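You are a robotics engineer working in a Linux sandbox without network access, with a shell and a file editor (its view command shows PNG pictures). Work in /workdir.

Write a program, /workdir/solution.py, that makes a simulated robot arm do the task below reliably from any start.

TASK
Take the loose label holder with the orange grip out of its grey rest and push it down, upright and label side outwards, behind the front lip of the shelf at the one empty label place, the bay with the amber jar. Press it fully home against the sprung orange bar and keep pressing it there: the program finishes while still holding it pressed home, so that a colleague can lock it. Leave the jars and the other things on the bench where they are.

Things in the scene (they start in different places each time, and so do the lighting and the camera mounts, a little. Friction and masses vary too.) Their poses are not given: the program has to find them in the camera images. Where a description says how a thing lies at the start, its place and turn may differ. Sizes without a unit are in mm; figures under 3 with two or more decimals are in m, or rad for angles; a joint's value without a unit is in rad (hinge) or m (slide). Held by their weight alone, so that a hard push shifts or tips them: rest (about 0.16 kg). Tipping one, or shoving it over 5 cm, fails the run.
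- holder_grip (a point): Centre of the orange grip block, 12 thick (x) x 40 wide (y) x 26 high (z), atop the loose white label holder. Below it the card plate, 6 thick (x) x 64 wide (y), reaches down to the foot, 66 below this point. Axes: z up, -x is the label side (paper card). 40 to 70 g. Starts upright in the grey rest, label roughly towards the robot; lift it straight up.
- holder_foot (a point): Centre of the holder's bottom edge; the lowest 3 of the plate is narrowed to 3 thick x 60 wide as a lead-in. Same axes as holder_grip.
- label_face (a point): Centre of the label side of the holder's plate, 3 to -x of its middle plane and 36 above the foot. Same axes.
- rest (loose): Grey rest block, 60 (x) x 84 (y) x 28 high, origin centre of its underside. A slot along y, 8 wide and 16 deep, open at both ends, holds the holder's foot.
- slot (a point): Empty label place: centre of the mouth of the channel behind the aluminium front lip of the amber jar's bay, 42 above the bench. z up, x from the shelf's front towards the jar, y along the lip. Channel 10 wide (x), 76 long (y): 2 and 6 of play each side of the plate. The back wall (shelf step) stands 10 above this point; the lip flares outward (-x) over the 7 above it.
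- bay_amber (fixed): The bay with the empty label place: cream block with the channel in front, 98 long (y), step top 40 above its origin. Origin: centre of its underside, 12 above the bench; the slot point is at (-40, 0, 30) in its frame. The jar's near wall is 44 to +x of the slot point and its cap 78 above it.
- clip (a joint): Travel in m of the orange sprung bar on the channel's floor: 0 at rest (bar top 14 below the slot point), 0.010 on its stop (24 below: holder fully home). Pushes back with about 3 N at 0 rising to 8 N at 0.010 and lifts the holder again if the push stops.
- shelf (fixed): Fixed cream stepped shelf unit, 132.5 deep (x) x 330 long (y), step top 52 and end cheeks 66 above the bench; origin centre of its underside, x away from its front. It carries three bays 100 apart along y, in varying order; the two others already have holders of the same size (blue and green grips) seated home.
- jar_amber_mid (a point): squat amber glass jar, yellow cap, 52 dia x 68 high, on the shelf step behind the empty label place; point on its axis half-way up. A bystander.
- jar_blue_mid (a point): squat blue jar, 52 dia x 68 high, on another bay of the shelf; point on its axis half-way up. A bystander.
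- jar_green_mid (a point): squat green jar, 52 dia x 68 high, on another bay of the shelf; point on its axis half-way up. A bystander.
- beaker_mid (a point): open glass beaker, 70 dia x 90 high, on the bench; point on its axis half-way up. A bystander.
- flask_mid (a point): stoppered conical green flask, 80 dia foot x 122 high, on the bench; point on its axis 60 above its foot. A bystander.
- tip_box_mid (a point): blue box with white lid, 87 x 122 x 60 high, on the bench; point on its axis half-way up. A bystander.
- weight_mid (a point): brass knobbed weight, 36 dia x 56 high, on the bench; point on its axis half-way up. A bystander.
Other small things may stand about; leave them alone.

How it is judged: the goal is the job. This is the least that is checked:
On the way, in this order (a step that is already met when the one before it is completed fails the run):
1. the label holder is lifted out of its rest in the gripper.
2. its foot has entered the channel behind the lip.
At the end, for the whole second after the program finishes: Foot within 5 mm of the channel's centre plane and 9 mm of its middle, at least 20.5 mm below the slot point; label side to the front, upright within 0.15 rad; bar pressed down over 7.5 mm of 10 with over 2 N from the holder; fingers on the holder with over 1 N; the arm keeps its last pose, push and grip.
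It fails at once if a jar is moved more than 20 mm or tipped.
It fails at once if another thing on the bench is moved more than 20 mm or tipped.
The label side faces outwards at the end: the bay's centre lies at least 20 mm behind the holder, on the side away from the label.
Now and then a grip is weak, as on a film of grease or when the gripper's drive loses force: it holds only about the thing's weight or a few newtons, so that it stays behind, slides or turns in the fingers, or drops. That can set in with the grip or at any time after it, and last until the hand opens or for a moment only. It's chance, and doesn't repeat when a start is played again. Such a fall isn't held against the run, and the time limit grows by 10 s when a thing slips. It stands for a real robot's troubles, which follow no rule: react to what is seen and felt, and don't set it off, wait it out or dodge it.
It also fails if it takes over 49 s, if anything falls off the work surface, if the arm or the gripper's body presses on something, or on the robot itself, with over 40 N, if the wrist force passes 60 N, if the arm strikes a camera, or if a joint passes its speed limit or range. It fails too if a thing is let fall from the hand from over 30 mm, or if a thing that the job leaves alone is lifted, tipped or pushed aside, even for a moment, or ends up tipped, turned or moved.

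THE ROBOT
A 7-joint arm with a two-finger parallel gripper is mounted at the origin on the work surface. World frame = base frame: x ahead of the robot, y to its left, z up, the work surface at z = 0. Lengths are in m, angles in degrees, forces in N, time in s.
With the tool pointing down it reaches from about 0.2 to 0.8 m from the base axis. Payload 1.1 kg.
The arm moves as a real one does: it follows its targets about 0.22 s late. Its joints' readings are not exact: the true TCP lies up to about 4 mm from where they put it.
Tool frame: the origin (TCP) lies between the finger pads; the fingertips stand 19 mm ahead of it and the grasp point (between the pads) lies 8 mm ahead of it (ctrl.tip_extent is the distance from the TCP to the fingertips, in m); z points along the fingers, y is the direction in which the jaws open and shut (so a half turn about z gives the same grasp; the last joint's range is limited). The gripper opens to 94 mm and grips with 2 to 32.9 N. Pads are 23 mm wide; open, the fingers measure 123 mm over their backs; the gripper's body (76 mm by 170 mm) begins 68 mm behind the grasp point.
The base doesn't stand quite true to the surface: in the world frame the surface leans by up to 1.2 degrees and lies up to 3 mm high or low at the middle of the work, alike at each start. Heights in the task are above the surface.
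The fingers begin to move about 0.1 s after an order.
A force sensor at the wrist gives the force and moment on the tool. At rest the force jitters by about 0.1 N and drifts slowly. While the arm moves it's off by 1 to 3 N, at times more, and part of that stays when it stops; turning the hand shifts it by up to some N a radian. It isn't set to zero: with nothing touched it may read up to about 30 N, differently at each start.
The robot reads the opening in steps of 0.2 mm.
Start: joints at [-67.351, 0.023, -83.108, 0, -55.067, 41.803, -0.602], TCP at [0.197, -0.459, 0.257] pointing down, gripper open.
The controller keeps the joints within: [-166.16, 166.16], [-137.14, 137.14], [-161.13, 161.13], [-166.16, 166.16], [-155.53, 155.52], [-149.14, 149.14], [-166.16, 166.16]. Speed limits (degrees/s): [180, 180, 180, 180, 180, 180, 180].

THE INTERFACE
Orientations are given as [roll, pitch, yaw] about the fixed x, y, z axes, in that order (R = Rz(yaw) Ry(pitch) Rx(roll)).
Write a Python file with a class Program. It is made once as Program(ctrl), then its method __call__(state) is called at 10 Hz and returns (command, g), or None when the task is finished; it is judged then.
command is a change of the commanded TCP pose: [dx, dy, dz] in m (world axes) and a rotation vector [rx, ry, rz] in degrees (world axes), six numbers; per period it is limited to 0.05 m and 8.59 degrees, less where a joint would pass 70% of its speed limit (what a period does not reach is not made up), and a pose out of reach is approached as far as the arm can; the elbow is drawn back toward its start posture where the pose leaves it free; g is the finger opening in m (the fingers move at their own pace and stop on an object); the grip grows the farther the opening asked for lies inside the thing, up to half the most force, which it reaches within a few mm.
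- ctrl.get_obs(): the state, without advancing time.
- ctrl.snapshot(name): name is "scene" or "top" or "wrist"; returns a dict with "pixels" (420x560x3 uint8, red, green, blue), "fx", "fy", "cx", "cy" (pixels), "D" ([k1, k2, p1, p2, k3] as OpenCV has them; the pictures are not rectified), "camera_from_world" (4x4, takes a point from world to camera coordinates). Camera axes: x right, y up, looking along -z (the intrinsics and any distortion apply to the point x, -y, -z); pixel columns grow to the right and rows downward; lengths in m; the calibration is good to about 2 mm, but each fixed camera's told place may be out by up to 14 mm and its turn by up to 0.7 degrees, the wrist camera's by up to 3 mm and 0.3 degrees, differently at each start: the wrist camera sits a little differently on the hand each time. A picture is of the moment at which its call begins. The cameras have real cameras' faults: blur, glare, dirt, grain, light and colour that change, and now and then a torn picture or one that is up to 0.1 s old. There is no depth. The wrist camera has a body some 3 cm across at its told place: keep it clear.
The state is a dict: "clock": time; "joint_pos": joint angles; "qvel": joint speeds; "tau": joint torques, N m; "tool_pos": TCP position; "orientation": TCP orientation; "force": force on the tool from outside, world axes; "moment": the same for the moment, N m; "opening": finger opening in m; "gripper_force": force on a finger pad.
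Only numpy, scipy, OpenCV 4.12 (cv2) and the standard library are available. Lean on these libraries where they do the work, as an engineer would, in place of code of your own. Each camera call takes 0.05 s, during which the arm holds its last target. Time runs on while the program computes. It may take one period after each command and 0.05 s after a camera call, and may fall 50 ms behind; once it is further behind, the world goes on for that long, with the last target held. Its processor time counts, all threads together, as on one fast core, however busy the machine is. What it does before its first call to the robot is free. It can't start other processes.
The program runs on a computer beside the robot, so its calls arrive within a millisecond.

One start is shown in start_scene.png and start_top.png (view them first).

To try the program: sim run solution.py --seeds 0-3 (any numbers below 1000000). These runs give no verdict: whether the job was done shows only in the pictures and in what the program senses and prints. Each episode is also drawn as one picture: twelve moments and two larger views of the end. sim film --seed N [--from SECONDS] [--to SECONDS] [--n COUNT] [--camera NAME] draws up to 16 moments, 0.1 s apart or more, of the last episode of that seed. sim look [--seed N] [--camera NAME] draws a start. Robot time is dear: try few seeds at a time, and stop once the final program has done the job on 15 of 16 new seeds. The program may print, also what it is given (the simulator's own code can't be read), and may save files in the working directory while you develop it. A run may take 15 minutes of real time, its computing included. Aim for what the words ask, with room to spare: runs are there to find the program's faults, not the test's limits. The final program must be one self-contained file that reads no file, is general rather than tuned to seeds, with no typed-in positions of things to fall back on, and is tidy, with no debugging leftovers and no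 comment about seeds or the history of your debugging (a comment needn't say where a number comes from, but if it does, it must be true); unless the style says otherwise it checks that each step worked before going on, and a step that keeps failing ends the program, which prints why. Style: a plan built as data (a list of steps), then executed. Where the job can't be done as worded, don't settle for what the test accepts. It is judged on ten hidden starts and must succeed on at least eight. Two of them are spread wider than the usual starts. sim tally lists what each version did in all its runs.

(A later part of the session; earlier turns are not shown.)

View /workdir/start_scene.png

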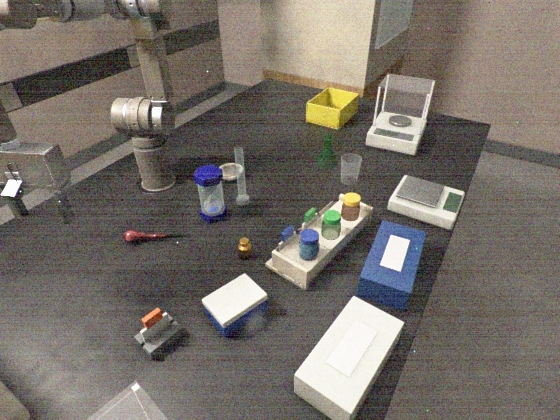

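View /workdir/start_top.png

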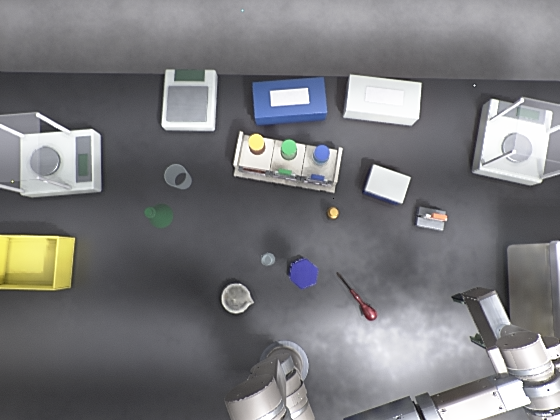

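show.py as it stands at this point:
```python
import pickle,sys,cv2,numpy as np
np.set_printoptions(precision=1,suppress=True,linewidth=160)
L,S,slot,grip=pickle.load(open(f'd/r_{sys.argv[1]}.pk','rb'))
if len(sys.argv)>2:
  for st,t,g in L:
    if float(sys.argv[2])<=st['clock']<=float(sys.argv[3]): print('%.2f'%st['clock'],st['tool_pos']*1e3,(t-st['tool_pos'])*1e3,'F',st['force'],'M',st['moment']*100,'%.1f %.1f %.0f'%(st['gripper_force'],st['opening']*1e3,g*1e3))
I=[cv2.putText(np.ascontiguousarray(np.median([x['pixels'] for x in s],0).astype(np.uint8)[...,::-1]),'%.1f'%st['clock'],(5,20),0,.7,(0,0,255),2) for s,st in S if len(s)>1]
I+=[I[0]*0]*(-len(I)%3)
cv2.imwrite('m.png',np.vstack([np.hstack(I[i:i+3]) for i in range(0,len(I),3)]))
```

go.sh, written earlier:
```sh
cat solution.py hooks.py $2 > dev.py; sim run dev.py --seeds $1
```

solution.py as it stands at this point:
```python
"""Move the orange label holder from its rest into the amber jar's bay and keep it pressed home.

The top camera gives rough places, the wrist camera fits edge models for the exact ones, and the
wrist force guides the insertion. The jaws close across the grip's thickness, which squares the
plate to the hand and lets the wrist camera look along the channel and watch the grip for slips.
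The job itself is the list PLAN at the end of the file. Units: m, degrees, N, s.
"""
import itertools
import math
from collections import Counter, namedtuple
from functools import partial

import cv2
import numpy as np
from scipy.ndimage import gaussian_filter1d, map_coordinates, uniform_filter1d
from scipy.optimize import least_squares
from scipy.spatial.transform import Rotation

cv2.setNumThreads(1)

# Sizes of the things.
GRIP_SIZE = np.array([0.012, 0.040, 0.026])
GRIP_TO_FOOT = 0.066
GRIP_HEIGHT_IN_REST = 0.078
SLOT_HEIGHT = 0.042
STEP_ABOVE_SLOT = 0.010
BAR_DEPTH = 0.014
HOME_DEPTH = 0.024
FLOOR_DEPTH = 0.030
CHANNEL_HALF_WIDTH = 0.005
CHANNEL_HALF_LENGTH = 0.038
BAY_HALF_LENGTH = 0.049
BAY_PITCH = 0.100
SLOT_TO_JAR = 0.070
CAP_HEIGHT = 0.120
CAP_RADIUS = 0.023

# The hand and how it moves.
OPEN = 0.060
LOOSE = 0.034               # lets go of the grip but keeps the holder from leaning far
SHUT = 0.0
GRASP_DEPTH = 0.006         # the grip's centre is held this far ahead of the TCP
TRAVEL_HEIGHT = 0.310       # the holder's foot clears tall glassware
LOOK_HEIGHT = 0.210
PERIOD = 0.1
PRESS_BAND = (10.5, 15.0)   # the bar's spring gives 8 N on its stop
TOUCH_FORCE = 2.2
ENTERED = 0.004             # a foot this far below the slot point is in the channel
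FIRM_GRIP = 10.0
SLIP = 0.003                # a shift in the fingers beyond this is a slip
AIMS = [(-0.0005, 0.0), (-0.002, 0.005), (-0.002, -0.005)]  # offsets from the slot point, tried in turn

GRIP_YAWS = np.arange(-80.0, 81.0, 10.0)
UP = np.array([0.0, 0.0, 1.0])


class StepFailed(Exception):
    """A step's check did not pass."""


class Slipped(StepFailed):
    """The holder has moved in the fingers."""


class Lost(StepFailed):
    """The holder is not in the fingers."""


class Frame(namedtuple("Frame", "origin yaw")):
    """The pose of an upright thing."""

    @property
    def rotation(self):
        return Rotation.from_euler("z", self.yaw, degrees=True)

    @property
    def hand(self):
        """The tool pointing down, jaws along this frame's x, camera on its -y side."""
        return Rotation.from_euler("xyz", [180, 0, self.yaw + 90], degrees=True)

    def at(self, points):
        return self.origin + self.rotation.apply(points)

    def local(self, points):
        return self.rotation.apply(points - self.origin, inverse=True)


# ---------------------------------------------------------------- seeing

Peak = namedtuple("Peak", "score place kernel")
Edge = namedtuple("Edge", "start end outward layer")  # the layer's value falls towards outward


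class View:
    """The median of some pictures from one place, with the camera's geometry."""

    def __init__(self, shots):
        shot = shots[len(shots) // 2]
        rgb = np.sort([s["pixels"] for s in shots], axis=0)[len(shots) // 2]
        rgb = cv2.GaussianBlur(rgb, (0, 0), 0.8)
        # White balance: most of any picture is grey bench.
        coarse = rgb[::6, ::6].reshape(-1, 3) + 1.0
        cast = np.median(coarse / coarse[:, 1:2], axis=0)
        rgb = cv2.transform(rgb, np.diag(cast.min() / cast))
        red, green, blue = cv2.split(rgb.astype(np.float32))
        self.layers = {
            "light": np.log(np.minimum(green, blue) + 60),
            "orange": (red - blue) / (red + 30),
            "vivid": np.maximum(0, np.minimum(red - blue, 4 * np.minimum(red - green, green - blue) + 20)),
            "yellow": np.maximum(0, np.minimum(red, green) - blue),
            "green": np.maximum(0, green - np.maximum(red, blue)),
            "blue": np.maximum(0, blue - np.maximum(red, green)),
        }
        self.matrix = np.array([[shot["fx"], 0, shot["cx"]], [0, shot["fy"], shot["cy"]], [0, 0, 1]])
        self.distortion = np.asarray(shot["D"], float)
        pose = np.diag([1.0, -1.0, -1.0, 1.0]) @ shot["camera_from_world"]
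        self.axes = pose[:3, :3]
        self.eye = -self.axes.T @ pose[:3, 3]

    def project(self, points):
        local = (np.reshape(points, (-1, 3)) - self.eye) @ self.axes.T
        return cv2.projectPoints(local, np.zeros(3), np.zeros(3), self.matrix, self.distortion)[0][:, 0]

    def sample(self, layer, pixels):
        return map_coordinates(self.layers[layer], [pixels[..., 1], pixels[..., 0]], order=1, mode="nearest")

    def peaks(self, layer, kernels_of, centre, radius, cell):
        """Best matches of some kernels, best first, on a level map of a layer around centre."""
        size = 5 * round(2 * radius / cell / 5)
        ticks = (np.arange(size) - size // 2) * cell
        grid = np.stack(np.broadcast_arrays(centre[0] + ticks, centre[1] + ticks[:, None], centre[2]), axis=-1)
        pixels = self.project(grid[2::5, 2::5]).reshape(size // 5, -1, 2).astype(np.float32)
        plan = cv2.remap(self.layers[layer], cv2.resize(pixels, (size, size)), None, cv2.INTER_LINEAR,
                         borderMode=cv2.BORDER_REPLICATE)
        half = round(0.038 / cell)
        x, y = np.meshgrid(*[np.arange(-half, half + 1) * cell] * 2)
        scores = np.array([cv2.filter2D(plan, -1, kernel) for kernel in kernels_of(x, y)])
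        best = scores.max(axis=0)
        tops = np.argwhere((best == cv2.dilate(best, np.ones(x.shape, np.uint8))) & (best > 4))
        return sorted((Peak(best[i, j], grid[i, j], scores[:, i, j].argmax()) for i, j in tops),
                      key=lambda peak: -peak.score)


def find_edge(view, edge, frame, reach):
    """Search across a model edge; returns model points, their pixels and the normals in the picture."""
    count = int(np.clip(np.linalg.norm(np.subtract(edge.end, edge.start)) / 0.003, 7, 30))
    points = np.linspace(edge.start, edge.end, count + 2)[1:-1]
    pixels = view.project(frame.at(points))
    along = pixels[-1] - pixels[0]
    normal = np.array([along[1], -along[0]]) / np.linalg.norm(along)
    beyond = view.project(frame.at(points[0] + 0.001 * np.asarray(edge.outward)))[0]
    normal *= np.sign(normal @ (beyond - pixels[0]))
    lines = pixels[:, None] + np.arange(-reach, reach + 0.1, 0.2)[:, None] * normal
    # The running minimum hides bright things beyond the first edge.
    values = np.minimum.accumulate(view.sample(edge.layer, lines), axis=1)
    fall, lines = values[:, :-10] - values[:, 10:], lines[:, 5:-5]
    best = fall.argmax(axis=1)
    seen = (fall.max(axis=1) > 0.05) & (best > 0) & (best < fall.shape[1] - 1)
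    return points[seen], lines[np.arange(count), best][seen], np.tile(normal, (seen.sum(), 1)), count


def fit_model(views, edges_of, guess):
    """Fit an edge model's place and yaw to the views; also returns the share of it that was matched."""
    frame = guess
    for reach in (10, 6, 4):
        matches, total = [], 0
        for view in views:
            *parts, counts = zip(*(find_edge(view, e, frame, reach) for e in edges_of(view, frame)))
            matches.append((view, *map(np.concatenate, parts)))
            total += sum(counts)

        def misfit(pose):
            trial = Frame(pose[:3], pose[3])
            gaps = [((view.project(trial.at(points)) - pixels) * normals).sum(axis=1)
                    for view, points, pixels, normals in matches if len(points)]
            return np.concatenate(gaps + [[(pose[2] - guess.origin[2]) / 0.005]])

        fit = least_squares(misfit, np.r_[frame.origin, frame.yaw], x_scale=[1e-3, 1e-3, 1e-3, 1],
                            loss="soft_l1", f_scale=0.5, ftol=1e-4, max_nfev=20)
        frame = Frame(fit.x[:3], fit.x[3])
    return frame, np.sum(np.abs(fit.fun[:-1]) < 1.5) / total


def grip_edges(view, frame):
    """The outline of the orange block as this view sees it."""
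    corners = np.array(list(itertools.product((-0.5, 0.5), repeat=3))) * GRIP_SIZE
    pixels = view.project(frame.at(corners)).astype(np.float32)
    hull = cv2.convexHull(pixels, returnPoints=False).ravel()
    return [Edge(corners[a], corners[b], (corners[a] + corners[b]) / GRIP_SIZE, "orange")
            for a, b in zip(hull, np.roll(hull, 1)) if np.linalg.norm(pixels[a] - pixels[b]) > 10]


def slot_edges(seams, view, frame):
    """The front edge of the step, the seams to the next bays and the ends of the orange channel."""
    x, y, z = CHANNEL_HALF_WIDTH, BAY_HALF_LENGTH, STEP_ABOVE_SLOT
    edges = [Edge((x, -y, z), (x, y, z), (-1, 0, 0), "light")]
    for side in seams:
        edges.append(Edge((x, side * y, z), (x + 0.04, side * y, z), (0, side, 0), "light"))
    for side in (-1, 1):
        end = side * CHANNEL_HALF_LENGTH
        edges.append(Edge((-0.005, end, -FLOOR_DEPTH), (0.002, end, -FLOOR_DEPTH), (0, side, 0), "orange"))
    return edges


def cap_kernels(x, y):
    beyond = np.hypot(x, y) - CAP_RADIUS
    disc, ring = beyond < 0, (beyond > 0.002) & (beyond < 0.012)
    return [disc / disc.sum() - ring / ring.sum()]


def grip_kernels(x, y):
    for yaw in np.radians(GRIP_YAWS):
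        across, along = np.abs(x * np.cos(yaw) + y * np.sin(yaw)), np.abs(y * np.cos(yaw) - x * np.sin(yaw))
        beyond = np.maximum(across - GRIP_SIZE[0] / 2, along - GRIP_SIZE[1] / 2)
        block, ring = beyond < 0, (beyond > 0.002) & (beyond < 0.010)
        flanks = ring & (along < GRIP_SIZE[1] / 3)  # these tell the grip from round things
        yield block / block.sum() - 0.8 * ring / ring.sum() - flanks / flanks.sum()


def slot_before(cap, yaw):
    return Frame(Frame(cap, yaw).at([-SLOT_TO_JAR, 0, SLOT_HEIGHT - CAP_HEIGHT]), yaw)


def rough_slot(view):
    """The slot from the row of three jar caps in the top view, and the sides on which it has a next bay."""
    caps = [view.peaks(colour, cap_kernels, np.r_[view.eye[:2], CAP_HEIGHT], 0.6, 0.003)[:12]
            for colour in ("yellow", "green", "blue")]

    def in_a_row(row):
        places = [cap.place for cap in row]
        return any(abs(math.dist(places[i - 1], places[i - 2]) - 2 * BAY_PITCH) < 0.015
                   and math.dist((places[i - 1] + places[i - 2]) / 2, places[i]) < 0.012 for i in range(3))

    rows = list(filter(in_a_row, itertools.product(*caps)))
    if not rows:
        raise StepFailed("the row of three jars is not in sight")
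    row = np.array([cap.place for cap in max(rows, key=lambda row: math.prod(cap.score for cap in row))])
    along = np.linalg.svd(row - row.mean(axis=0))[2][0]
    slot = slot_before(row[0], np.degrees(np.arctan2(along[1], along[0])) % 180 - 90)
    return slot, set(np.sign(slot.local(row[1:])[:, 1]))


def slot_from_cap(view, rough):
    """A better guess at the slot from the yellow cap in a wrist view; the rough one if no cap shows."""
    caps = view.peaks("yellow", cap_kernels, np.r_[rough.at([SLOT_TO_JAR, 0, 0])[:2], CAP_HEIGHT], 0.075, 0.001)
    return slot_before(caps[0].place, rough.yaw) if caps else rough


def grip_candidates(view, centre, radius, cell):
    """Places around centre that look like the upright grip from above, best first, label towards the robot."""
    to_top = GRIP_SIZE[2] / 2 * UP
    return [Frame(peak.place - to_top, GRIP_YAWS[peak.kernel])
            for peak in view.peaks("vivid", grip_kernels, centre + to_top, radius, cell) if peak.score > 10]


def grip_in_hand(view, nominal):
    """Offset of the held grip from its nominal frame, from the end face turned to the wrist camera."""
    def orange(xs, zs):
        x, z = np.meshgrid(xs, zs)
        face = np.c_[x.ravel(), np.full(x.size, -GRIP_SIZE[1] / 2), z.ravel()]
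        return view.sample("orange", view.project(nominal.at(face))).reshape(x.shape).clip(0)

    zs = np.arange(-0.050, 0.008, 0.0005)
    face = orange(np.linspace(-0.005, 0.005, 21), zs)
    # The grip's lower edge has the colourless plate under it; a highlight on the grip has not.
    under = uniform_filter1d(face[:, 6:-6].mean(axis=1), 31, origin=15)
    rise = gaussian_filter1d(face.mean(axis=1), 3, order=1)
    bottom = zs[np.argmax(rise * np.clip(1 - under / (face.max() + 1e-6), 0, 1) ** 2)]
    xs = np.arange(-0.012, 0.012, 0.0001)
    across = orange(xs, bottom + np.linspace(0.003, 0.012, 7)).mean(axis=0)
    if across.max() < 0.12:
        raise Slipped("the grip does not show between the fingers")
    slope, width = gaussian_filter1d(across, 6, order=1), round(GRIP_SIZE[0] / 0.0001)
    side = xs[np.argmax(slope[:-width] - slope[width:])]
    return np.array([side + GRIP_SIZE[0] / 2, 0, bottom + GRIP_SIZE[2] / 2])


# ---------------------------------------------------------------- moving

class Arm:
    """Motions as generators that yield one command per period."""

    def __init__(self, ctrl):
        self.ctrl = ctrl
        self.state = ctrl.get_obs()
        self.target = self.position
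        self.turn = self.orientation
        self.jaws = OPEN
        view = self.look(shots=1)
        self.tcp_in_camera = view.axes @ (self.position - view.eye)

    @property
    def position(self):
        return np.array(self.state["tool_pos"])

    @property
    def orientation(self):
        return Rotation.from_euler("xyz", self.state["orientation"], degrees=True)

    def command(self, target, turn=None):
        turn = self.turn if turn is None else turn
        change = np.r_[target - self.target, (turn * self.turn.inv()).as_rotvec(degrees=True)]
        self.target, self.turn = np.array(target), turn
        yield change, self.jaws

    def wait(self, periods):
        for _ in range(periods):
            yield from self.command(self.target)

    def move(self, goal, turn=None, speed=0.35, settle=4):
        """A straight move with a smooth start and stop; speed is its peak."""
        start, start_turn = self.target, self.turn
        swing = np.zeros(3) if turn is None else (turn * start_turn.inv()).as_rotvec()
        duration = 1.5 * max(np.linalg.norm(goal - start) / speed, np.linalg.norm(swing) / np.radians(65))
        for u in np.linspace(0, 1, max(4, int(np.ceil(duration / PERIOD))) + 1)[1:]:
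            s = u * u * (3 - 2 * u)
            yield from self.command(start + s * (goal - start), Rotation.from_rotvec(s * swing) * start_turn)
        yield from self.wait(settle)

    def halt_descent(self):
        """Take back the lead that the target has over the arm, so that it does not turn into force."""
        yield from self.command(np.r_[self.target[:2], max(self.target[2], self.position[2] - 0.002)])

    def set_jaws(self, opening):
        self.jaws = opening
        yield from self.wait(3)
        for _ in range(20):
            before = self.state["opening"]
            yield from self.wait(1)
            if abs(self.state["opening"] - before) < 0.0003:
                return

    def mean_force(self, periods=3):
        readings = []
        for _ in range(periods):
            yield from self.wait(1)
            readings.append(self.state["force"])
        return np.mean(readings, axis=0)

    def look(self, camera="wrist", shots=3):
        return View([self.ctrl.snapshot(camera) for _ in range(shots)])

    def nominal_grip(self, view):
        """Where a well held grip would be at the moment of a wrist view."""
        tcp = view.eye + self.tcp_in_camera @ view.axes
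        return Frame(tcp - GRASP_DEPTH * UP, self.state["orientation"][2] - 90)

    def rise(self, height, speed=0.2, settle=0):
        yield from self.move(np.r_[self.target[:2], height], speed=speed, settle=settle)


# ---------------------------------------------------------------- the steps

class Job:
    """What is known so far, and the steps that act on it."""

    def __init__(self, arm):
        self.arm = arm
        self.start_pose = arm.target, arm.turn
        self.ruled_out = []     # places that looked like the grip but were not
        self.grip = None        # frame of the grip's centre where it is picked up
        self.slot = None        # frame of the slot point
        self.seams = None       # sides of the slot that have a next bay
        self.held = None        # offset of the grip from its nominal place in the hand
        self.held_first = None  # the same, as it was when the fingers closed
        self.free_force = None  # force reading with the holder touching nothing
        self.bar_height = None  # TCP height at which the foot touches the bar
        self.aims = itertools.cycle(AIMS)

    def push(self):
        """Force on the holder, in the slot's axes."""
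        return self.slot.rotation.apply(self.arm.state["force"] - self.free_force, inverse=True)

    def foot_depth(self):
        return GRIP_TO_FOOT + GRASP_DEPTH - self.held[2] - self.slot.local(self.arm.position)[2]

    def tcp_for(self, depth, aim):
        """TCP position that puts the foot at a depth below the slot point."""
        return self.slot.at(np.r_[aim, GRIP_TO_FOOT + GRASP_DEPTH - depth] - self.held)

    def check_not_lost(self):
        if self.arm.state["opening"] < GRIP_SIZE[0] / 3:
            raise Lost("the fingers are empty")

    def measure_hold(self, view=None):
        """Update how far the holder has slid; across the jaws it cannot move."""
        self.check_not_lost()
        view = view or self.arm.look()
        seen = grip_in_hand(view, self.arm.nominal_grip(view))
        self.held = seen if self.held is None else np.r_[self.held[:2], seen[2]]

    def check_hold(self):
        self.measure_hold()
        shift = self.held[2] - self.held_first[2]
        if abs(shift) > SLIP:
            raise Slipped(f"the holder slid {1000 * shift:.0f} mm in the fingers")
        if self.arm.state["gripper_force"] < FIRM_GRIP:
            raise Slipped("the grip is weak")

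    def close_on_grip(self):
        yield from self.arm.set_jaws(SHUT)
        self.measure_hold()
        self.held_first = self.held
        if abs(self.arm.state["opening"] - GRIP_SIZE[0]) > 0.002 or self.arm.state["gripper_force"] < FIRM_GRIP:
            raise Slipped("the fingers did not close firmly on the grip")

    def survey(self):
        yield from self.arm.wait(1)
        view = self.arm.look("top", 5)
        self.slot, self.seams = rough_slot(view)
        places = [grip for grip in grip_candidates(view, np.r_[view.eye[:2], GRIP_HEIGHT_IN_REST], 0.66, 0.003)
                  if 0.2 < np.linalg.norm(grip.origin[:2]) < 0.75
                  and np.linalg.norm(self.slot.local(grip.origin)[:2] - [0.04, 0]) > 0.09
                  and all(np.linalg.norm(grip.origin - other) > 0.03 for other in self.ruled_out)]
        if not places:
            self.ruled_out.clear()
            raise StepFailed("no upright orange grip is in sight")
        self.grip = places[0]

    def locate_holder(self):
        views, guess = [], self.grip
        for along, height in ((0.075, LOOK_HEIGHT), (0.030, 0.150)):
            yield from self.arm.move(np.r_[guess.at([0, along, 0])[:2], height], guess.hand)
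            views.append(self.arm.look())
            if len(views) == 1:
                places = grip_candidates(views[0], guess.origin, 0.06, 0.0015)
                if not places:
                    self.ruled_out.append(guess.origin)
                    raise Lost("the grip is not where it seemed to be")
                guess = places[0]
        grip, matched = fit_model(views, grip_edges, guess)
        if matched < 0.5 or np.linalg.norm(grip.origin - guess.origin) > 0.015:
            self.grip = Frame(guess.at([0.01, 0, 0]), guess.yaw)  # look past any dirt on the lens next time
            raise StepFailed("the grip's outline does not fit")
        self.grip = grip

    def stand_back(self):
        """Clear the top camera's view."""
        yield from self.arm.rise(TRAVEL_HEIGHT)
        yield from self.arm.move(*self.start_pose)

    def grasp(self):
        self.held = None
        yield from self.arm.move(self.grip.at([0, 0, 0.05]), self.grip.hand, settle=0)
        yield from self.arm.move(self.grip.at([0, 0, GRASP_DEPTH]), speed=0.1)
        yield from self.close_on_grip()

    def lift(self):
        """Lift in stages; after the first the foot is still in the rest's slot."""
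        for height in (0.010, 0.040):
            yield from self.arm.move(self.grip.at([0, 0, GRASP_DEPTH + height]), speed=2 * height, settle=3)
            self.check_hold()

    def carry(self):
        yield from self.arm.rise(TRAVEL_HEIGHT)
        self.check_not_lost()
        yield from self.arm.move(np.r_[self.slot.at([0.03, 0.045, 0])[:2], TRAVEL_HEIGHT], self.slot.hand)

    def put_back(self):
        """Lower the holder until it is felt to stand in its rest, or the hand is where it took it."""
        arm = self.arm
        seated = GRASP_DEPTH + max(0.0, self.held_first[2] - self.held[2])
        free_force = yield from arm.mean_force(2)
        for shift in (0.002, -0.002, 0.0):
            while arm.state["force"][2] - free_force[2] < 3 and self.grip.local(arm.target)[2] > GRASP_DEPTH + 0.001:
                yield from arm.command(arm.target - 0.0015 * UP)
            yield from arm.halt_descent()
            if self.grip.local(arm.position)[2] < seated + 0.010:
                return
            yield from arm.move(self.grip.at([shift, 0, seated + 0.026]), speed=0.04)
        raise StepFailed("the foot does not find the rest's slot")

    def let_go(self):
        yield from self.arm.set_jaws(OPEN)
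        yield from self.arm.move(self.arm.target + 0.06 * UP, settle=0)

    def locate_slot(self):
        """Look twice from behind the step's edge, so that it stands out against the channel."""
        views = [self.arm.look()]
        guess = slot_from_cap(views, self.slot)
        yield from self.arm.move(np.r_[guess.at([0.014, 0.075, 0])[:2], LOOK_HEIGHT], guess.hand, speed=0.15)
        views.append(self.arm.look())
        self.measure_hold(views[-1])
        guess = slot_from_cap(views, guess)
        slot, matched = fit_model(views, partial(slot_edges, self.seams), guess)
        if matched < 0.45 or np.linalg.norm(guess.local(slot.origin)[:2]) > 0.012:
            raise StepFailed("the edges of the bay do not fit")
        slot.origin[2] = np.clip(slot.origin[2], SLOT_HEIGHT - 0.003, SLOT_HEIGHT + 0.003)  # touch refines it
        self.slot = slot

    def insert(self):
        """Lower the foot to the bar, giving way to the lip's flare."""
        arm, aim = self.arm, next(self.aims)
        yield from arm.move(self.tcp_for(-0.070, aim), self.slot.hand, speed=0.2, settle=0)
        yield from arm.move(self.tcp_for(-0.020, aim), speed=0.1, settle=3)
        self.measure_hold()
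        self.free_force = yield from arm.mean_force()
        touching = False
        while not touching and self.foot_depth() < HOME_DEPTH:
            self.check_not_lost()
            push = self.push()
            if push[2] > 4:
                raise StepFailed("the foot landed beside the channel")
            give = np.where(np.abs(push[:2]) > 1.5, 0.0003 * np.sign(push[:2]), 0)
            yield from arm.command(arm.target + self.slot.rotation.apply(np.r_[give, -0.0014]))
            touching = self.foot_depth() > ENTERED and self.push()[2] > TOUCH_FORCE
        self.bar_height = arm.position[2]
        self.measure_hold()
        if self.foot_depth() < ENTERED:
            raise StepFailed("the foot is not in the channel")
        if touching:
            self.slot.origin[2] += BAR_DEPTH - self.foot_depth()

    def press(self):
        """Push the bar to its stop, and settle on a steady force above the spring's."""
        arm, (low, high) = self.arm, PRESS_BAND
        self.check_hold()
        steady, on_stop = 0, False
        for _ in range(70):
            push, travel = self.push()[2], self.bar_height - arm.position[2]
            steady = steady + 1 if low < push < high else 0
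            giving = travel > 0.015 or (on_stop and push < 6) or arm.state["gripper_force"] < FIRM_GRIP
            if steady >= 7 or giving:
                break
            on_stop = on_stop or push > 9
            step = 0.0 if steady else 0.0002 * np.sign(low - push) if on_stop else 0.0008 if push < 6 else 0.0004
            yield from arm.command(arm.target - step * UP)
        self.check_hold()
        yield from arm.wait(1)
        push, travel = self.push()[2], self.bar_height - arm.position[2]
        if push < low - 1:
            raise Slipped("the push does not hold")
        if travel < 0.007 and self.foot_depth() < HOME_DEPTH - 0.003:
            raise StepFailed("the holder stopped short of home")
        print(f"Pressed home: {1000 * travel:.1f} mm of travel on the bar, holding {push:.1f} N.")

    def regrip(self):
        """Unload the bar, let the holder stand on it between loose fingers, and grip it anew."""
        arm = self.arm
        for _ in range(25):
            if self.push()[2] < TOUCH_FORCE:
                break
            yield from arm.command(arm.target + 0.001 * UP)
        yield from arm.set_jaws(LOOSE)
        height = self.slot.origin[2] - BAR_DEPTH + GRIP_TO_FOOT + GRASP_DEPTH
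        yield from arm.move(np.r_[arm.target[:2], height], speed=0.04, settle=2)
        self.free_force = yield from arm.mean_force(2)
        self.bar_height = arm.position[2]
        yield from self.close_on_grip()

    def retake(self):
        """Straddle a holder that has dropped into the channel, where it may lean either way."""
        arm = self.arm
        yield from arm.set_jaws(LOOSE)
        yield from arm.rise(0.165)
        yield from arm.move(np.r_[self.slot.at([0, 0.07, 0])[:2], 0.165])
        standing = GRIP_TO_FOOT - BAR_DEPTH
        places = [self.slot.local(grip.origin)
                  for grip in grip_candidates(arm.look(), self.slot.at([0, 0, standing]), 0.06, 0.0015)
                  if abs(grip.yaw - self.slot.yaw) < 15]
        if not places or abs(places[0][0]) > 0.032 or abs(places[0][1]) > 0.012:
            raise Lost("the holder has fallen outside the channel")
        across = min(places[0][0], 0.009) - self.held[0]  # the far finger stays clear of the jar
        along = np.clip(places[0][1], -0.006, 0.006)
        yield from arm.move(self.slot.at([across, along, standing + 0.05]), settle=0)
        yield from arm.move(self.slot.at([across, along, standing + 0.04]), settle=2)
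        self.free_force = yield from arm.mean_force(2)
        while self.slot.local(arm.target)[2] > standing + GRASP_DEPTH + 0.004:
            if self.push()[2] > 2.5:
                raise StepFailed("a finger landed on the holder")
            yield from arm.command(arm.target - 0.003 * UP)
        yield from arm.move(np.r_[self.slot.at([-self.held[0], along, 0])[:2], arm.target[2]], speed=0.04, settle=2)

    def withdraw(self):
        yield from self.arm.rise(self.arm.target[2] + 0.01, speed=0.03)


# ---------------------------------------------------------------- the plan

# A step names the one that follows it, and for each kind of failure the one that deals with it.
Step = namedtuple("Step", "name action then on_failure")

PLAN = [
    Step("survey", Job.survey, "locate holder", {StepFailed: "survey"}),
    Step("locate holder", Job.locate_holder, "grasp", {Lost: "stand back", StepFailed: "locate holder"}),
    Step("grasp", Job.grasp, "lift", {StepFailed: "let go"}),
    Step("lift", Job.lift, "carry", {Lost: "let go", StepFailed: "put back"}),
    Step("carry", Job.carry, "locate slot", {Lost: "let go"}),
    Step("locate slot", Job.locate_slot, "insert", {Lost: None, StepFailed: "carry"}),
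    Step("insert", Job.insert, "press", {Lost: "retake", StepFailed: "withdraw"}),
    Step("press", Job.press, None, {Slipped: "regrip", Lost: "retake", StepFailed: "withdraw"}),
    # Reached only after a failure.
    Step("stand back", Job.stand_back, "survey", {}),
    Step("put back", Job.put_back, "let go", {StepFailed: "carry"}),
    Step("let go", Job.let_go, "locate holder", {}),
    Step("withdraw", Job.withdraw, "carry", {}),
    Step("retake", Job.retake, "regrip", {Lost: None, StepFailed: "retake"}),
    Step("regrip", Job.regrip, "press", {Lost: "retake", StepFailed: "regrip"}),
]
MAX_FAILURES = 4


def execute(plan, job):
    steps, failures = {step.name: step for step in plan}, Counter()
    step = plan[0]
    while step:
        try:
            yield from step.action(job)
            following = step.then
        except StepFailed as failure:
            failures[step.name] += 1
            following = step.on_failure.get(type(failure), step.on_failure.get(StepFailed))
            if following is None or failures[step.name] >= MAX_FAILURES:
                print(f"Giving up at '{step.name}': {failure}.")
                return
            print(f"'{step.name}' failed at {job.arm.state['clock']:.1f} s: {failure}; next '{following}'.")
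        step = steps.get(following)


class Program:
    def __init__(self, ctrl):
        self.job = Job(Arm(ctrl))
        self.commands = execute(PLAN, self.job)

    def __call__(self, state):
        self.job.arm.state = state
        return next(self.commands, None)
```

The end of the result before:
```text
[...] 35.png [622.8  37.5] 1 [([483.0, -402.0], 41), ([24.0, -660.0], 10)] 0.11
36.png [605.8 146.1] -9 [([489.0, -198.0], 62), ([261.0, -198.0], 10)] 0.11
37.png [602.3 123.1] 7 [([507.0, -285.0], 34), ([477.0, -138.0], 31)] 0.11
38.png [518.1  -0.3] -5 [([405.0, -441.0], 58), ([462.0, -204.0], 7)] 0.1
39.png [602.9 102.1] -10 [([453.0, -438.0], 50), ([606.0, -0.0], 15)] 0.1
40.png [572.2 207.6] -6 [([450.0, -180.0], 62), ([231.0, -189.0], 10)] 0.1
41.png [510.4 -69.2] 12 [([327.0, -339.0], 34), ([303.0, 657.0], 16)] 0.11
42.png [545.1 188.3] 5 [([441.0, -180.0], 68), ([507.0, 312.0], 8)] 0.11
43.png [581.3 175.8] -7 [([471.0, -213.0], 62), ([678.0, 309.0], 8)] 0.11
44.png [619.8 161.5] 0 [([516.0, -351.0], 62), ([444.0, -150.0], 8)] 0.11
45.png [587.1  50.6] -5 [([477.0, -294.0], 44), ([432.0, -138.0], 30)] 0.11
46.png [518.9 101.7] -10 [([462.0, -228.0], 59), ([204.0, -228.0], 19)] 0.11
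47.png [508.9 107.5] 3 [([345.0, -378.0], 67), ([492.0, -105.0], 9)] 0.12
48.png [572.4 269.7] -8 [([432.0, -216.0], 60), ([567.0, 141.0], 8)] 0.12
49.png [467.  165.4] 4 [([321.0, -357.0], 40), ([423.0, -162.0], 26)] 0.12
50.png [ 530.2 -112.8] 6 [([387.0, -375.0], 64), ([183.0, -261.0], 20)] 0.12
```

```bash
cd /workdir; python3 - <<'E'
s=open('solution.py').read()
def rep(a,b):
    global s
    assert s.count(a)==1,(a,s.count(a)); s=s.replace(a,b)
rep('''        if matched < 0.5 or np.linalg.norm(grip.origin - guess.origin) > 0.015:
''','''        if matched < 0.5 or np.linalg.norm(grip.origin - guess.origin) > 0.018:
            self.doubted = not self.doubted
            if not self.doubted:
                self.ruled_out.append(guess.origin)
                raise Lost("the orange thing is not the grip")
''')
rep("        self.grip = grip\n","        self.grip, self.doubted = grip, False\n")
rep("        self.grip = None        #","        self.doubted = False    # whether the present place has failed one look already\n        self.grip = None        #")
rep("- other) > 0.03 for","- other) > 0.04 for")
open('solution.py','w').write(s)
E
cat > injA.py <<'E'
_Q=Program
class Program(_Q):
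    a=0;c=0
    def __call__(s,st):
        r=super().__call__(st)
        if r is None: return r
        j=s.job;cmd,g=r
        if s.a==0 and j.held is not None: s.a=1
        if s.a==1:
            if g>0: s.a=2
            else: g=.0128
        if j.free_force is not None and s.c<4 and (s.c or j.foot_depth()>-.014):
            s.c+=1;g=.02
        return cmd,g
E
cat > injB.py <<'E'
_Q=Program
class Program(_Q):
    a=0;c=0
    def __call__(s,st):
        j=s.job
        if s.a==0 and j.held is not None and j.grip.local(st['tool_pos'])[2]>.035: s.a=1
        if s.a==1:
            st=dict(st,gripper_force=3.)
            if j.arm.jaws>0: s.a=2
        r=super().__call__(st)
        if r is None: return r
        cmd,g=r
        if s.c==0 and j.free_force is not None and j.push()[2]>10: s.c=1
        if s.c==1:
            if g>0: s.c=2
            else: g=.0117
        return cmd,g
E
sh go.sh 105 injA.py; sh go.sh 106 injB.py
```

```text
seed 105: stopped at 19.33 s: the program stopped with an error, or used up its computing time (19.33 s, 0.13 s of it while the program computed)
  peaks (forces smoothed over 0.04 s; joint_speed as a share of its limit): {'wrist_N': 1.41, 'joint_speed': 0.35}
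    Traceback (most recent call last):
      File "/workdir/dev.py", line 665, in __call__
        r=super().__call__(st)
      File "/workdir/dev.py", line 653, in __call__
        try: r=super().__call__(st)
               ~~~~~~~~~~~~~~~~^^^^
      File "/workdir/dev.py", line 632, in __call__
        return next(self.commands, None)
      File "/workdir/dev.py", line 613, in execute
        yield from step.action(job)
      File "/workdir/dev.py", line 485, in locate_slot
        guess = slot_from_cap(views, self.slot)
      File "/workdir/dev.py", line 245, in slot_from_cap
        caps = view.peaks("yellow", cap_kernels, np.r_[rough.at([SLOT_TO_JAR, 0, 0])[:2], CAP_HEIGHT], 0.075, 0.001)
               ^^^^^^^^^^
    AttributeError: 'list' object has no attribute 'peaks'
      3.7 grip_edges [ 417.  -255.3   80.1] 7.12 q 0.91 moved [-0.5  0.8  2.1] -2.9
    'lift' failed at 7.1 s: the holder slid -9 mm in the fingers; next 'put back'.
      10.9 grip_edges [ 415.3 -255.6   81.3] 7.6 q 0.76 moved [-0.2 -0.3  1.2] -2.4
    tag 19294 tcp-slot [ 29.4  43.7 269.3] F None grip 16.3
    inhand [1.5, -7.5, 1.0, 1.5, 1.5] weak at []
1 run
seed 106: stopped at 36.97 s: the program stopped with an error, or used up its computing time (36.97 s, 0.12 s of it while the program computed)
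  peaks (forces smoothed over 0.04 s; joint_speed as a share of its limit): {'wrist_N': 1.28, 'joint_speed': 0.47}
    Traceback (most recent call last):
      File "/workdir/dev.py", line 670, in __call__
        r=super().__call__(st)
      File "/workdir/dev.py", line 653, in __call__
        try: r=super().__call__(st)
               ~~~~~~~~~~~~~~~~^^^^
      File "/workdir/dev.py", line 632, in __call__
        return next(self.commands, None)
      File "/workdir/dev.py", line 613, in execute
        yield from step.action(job)
      File "/workdir/dev.py", line 485, in locate_slot
        guess = slot_from_cap(views, self.slot)
      File "/workdir/dev.py", line 245, in slot_from_cap
        caps = view.peaks("yellow", cap_kernels, np.r_[rough.at([SLOT_TO_JAR, 0, 0])[:2], CAP_HEIGHT], 0.075, 0.001)
               ^^^^^^^^^^
    AttributeError: 'list' object has no attribute 'peaks'
      3.3 grip_edges [ 363.3 -284.2   84.1] -21.09 q 0.96 moved [ 0.3 -0.   6.1] -1.1
    'lift' failed at 7.7 s: the grip is weak; next 'put back'.
      13.6 grip_edges [ 363.5 -283.6   84.4] -20.58 q 0.91 moved [ 0.2 -0.9  0.3] -0.6
    'lift' failed at 17.0 s: the holder slid -4 mm in the fingers; next 'put back'.
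      20.8 grip_edges [ 365.  -287.8   82.7] -20.13 q 0.74 moved [ 0.  -1.2 -1.7] -0.1
    'lift' failed at 24.2 s: the holder slid -3 mm in the fingers; next 'put back'.
      28.0 grip_edges [ 366.  -292.3   82.4] -19.97 q 0.69 moved [-0.5 -0.  -0.3] 0.0
    tag 4720 tcp-slot [ 29.4  44.1 269.2] F None grip 16.4
    inhand [0.5, 1.0, 1.5, 1.0, -3.0, 1.5, -1.5, 1.0, 1.5, 1.5] weak at [7.4, 7.7, 8.2, 8.5, 8.8, 9.1, 9.4, 9.7, 10.0, 10.3, 10.6, 16.0, 16.3, 16.6, 23.4, 23.7]
1 run
```

```bash
cd /workdir; sed -i 's/slot_from_cap(views, self.slot)/slot_from_cap(views[0], self.slot)/; s/slot_from_cap(views, guess)/slot_from_cap(views[1], guess)/' solution.py; python3 show.py 4720 15.5 18.5 | cut -c1-120;python3 show.py 4720 22.8 25.2 | cut -c1-120
```

View /workdir/m.png

```text
15.57 [ 363.5 -284.3   91.4] [ 0.   0.7 -0.9] F [ 2.3 -1.4  0.8] M [-4.  -3.9  5.8] 0.0 27.9 0
15.67 [ 363.5 -284.2   91.4] [-0.   0.6 -0.9] F [ 1.8 -2.2  1. ] M [-8.5  4.1  5.2] 16.4 11.9 0
15.77 [ 363.6 -284.    91.3] [-0.1  0.5 -0.9] F [ 1.5 -1.5  1.2] M [-10.2   9.2   5.4] 16.4 11.9 0
16.02 [ 363.6 -284.    91.3] [-0.1  0.5 -0.5] F [ 1.9 -1.6  0.8] M [-1.9  2.2  5.8] 1.7 12.1 0
16.12 [ 363.6 -284.    91.3] [-0.1  0.5  0.7] F [ 2.  -1.3  0.8] M [-1.3  1.9  5.7] 1.6 12.1 0
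16.22 [ 363.6 -284.    91.3] [-0.1  0.5  2.3] F [ 2.  -1.4  0.8] M [-1.7  1.7  5.1] 1.6 12.1 0
16.32 [ 363.6 -284.    91.3] [-0.1  0.5  4.1] F [ 1.9 -1.5  0.8] M [-1.1  1.8  5.5] 1.6 12.1 0
16.42 [ 363.2 -283.7   91.3] [0.3 0.1 5.9] F [ 2.5 -1.8  0.6] M [-6.4 -8.   6.1] 1.6 12.1 0
16.52 [ 362.4 -283.1   91.3] [ 1.  -0.5  7.5] F [ 2.4 -1.8  0.9] M [ -7.9 -10.2   6.7] 1.7 12.1 0
16.62 [ 361.8 -282.1   92.5] [ 1.6 -1.5  7.6] F [ 2.1 -1.5  0.3] M [ -6.  -11.9   6.1] 1.6 12.1 0
16.72 [ 362.3 -282.5   95.7] [ 1.1 -1.1  4.7] F [ 2.1 -1.4  0.1] M [-4.  -3.5  6.1] 16.5 11.9 0
16.82 [ 363.2 -283.1   98.4] [ 0.3 -0.4  2. ] F [ 2.2 -1.8  0.2] M [-4.2 -4.4  6.5] 16.5 11.9 0
16.92 [ 363.3 -283.2   99.8] [ 0.2 -0.3  0.6] F [ 1.8 -1.2  0.1] M [-0.4  5.1  5.8] 16.4 11.9 0
17.02 [ 363.4 -283.4  100.5] [ 0.  -0.2 -0. ] F [ 1.8 -1.2  0.1] M [-0.8  4.4  5.6] 16.4 11.9 0
17.27 [ 363.7 -283.6  101.1] [-0.2  0.  -0.6] F [ 1.9 -1.3  0.1] M [0.1 5.  6.3] 16.4 11.9 0
17.37 [ 363.8 -283.6  101.2] [-0.3  0.1 -0.7] F [ 1.8 -1.4 -0. ] M [-0.6  4.   5.5] 16.5 11.9 0
17.47 [ 363.8 -283.6  101.2] [-0.3  0.1 -2.2] F [ 1.8 -1.3  0.1] M [0.  4.9 5.4] 16.5 11.9 0
17.57 [ 363.8 -283.6  101.2] [-0.3  0.1 -3.7] F [ 1.8 -1.3  0. ] M [-0.3  4.5  5.3] 16.5 11.9 0
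17.67 [ 363.8 -283.6  101.2] [-0.3  0.1 -5.2] F [ 2.  -1.3  0.2] M [-0.3  4.6  6.2] 16.4 11.9 0
17.77 [ 364.  -283.8  101.2] [-0.6  0.3 -6.7] F [ 2.  -1.1  0.4] M [1.8 4.3 5.3] 16.5 11.9 0
17.87 [ 364.7 -284.4  101.2] [-1.2  0.8 -8.2] F [ 1.7 -1.   0.1] M [4.5 7.5 5.4] 16.5 11.9 0
17.97 [ 366.  -285.4  101. ] [-2.6  1.9 -9.5] F [ 1.8 -1.5  0.6] M [-2.8  1.9  6.2] 16.4 11.9 0
18.07 [ 365.6 -285.1   98.2] [-2.1  1.5  0.8] F [ 2.5 -1.6 -0.3] M [-4.8 -4.   5.9] 16.5 11.9 0
18.17 [ 365.1 -284.7   97.2] [-1.6  1.1  1.8] F [ 2.3 -1.8  0.5] M [-5.4 -5.4  5.9] 16.5 11.9 60
18.27 [ 364.7 -284.3   97.2] [-1.2  0.8  1.8] F [ 2.2 -1.4  0.8] M [-3.9 -2.6  6.8] 0.0 24.5 60
18.37 [ 364.2 -283.9   97.2] [-0.7  0.4  1.8] F [ 2.  -1.5  0.6] M [-3.6 -3.9  5.6] 0.0 44.0 60
18.47 [ 363.5 -283.4   97.1] [-0.  -0.1  1.8] F [ 2.3 -1.4  0.3] M [-3.2 -3.8  6.4] 0.0 57.7 60
22.87 [ 365.1 -288.3   89.6] [-0.1  0.5 -0.9] F [ 2.  -1.4  1.2] M [-1.6  0.1  5.4] 16.4 11.9 0
22.97 [ 365.1 -288.3   89.6] [-0.1  0.5 -0.9] F [ 2.  -1.6  0.8] M [-3.8 -3.4  5.2] 16.4 11.9 0
23.22 [ 365.1 -288.3   89.6] [-0.1  0.5 -0.5] F [ 2.1 -1.7  0.7] M [-3.9 -3.8  5.9] 1.7 12.1 0
23.32 [ 365.1 -288.3   89.6] [-0.1  0.5  0.7] F [ 2.1 -1.6  0.8] M [-4.3 -4.3  5.3] 1.6 12.1 0
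23.42 [ 365.1 -288.3   89.6] [-0.1  0.5  2.3] F [ 2.2 -1.5  0.6] M [-4.7 -4.   5.8] 1.6 12.1 0
23.52 [ 365.1 -288.3   89.6] [-0.1  0.5  4.1] F [ 2.1 -1.7  0.7] M [-4.7 -4.1  5.5] 1.6 12.1 0
23.62 [ 364.6 -287.9   89.6] [0.4 0.1 5.9] F [ 2.3 -2.   0.7] M [-7.1 -7.4  6.1] 1.6 12.1 0
23.72 [ 364.  -287.4   89.6] [ 1.  -0.3  7.5] F [ 2.7 -2.4  1. ] M [-12.1 -15.    5.1] 1.6 12.1 0
23.82 [ 362.9 -286.5   90.7] [ 2.1 -1.2  7.6] F [ 2.5 -1.9  0.4] M [ -7.2 -12.4   5.3] 1.6 12.1 0
23.92 [ 363.5 -287.    93.9] [ 1.5 -0.8  4.8] F [ 1.9 -2.   0. ] M [-3.4 -4.   5.6] 16.4 11.9 0
24.02 [ 364.4 -287.7   96.7] [ 0.6 -0.1  2. ] F [ 2.1 -1.3  0.1] M [-4.9 -3.   6. ] 16.5 11.9 0
24.12 [ 364.5 -287.8   98.1] [ 0.5 -0.   0.6] F [ 1.6 -1.6  0.2] M [-0.2  4.7  5.6] 16.5 11.9 0
24.22 [ 364.7 -288.    98.7] [ 0.3  0.2 -0. ] F [ 1.5 -1.7  0. ] M [-0.5  4.6  5.3] 16.4 11.9 0
24.47 [ 364.9 -288.2   99.4] [ 0.   0.4 -0.6] F [ 1.6 -1.6  0.1] M [-0.4  5.2  5.4] 16.5 11.9 0
24.57 [ 365.  -288.2   99.4] [ 0.   0.4 -0.7] F [ 1.8 -1.7  0. ] M [-0.1  5.2  5.4] 16.5 11.9 0
24.67 [ 365.  -288.2   99.5] [-0.   0.4 -2.2] F [ 1.7 -1.5  0.1] M [-0.6  4.6  5.2] 16.5 11.9 0
24.77 [ 365.  -288.2   99.5] [-0.   0.4 -3.8] F [ 1.7 -1.5  0.1] M [-0.6  4.7  6.1] 16.5 11.9 0
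24.87 [ 365.  -288.2   99.5] [-0.   0.4 -5.3] F [ 1.8 -1.4  0. ] M [-0.4  4.1  4.9] 16.5 11.9 0
24.97 [ 365.3 -288.4   99.5] [-0.3  0.7 -6.8] F [ 1.8 -1.6  0.2] M [1.5 4.2 5.2] 16.5 11.9 0
25.07 [ 365.9 -288.9   99.5] [-0.9  1.2 -8.3] F [ 1.4 -1.2  0. ] M [4.8 8.  5.4] 16.5 11.9 0
25.17 [ 367.3 -290.    99.3] [-2.3  2.3 -9.6] F [ 2.1 -1.3  0.9] M [-2.5  2.1  5.2] 16.5 11.9 0
```

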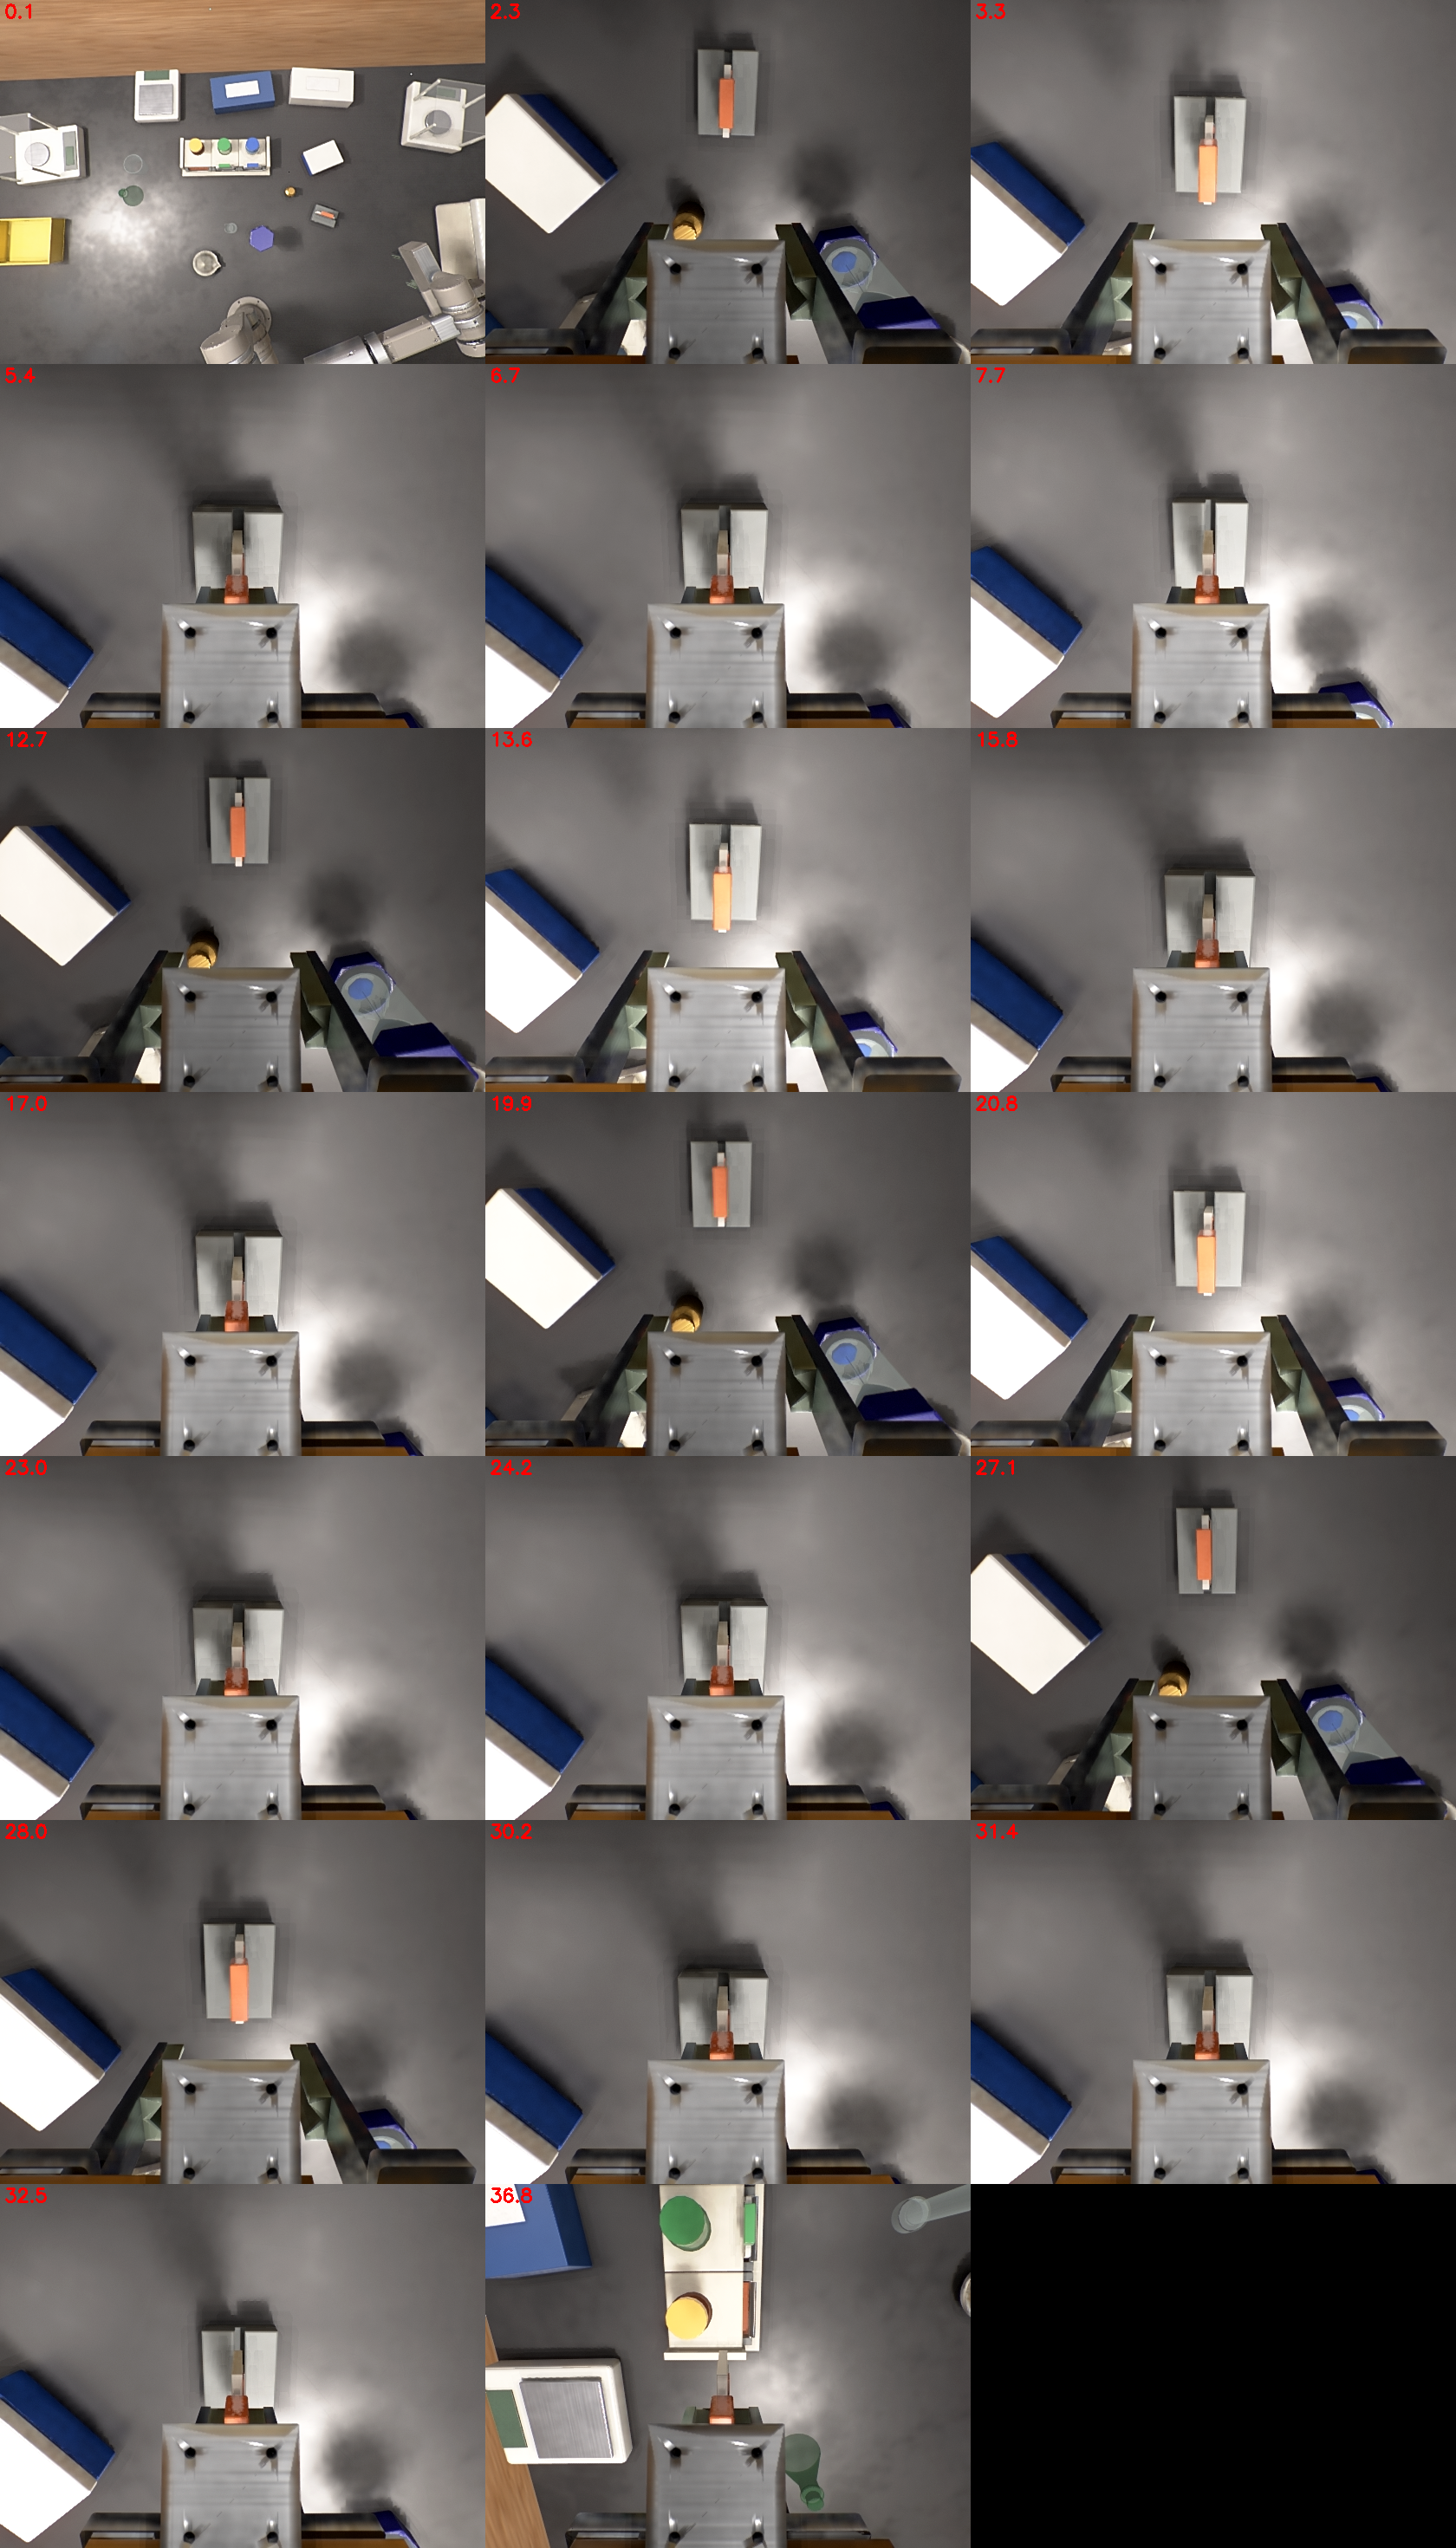

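```bash
cd /workdir; python3 - <<'E'
s=open('solution.py').read()
def rep(a,b):
    global s
    assert s.count(a)==1,(a,s.count(a)); s=s.replace(a,b)
rep("SLIP = 0.003                # a shift in the fingers beyond this is a slip\n","MAX_SLIDE = 0.006           # a holder that has slid farther in the fingers is gripped anew\nSTILL_SLIDING = 0.002       # so is one that keeps sliding by this much while it is lifted\n")
rep("abs(shift) > SLIP","abs(shift) > MAX_SLIDE")
rep('''        for height in (0.010, 0.040):
''','''        slides = []
        for height in (0.010, 0.040):
''')
rep('''settle=3)
            self.check_hold()
''','''settle=3)
            self.check_hold()
            slides.append(self.held[2])
        if slides[0] - slides[1] > STILL_SLIDING:
            raise Slipped("the holder keeps sliding")
''')
open('solution.py','w').write(s)
E
sh go.sh 105 injA.py | tee o.txt; grep -q Traceback o.txt || sh go.sh 106 injB.py
```

```text
seed 105: ran (40.18 s, 0.12 s of it while the program computed)
  peaks (forces smoothed over 0.04 s; joint_speed as a share of its limit): {'wrist_N': 12.13, 'joint_speed': 0.35}
      3.7 grip_edges [ 417.1 -255.4   80.1] 6.99 q 0.82 moved [-0.4 -0.8  2.1] -3.0
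    'lift' failed at 7.1 s: the holder slid -9 mm in the fingers; next 'put back'.
      10.9 grip_edges [ 415.3 -255.6   82.9] 7.35 q 0.9 moved [-0.3 -0.2  2.8] 7.4
      20.8 slot [534.1  90.8  35.9] 0.24 q 1.0 moved [ 0.1  0.3 -6.1] 0.3
    'insert' failed at 24.5 s: the fingers are empty; next 'retake'.
    'press' failed at 33.5 s: the holder slid 15 mm in the fingers; next 'regrip'.
    Pressed home: 9.8 mm of travel on the bar, holding 12.4 N.
    tag 19294 tcp-slot [ 4.8 -1.3 48.6] F [-1.2 -0.5 12.4] grip 16.5
    inhand [1.5, -7.5, -1.5, -5.5, -5.5, -5.5, -5.5, 1.0, 1.0, 16.0, 2.5, 2.5, 2.5] weak at [13.3, 13.6, 13.9]
1 run
seed 106: ran (32.92 s, 0.12 s of it while the program computed)
  peaks (forces smoothed over 0.04 s; joint_speed as a share of its limit): {'wrist_N': 12.42, 'joint_speed': 0.47}
      3.3 grip_edges [ 363.4 -284.3   83.5] -21.07 q 0.91 moved [ 0.4 -0.1  5.5] -1.1
    'lift' failed at 7.7 s: the grip is weak; next 'put back'.
      13.6 grip_edges [ 363.5 -283.6   84.3] -20.19 q 0.91 moved [ 0.1 -0.9  0.9] -0.2
      24.0 slot [550.  168.6  39.9] -1.58 q 0.94 moved [ 0.5 -0.9 -2.1] 0.2
    Pressed home: 9.9 mm of travel on the bar, holding 12.7 N.
    tag 4720 tcp-slot [ 0.8 -0.6 48.6] F [-1.6 -2.5 12.7] grip 12.0
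    inhand [1.5, 1.5, 2.0, 0.0, 0.0, 0.0, 0.0, 0.0, -0.5, 0.0, -0.5] weak at [7.4, 7.7, 8.2, 8.5, 8.8, 9.1, 9.4, 9.7, 10.0, 10.3, 10.6, 30.9, 31.2, 31.6]
1 run
```

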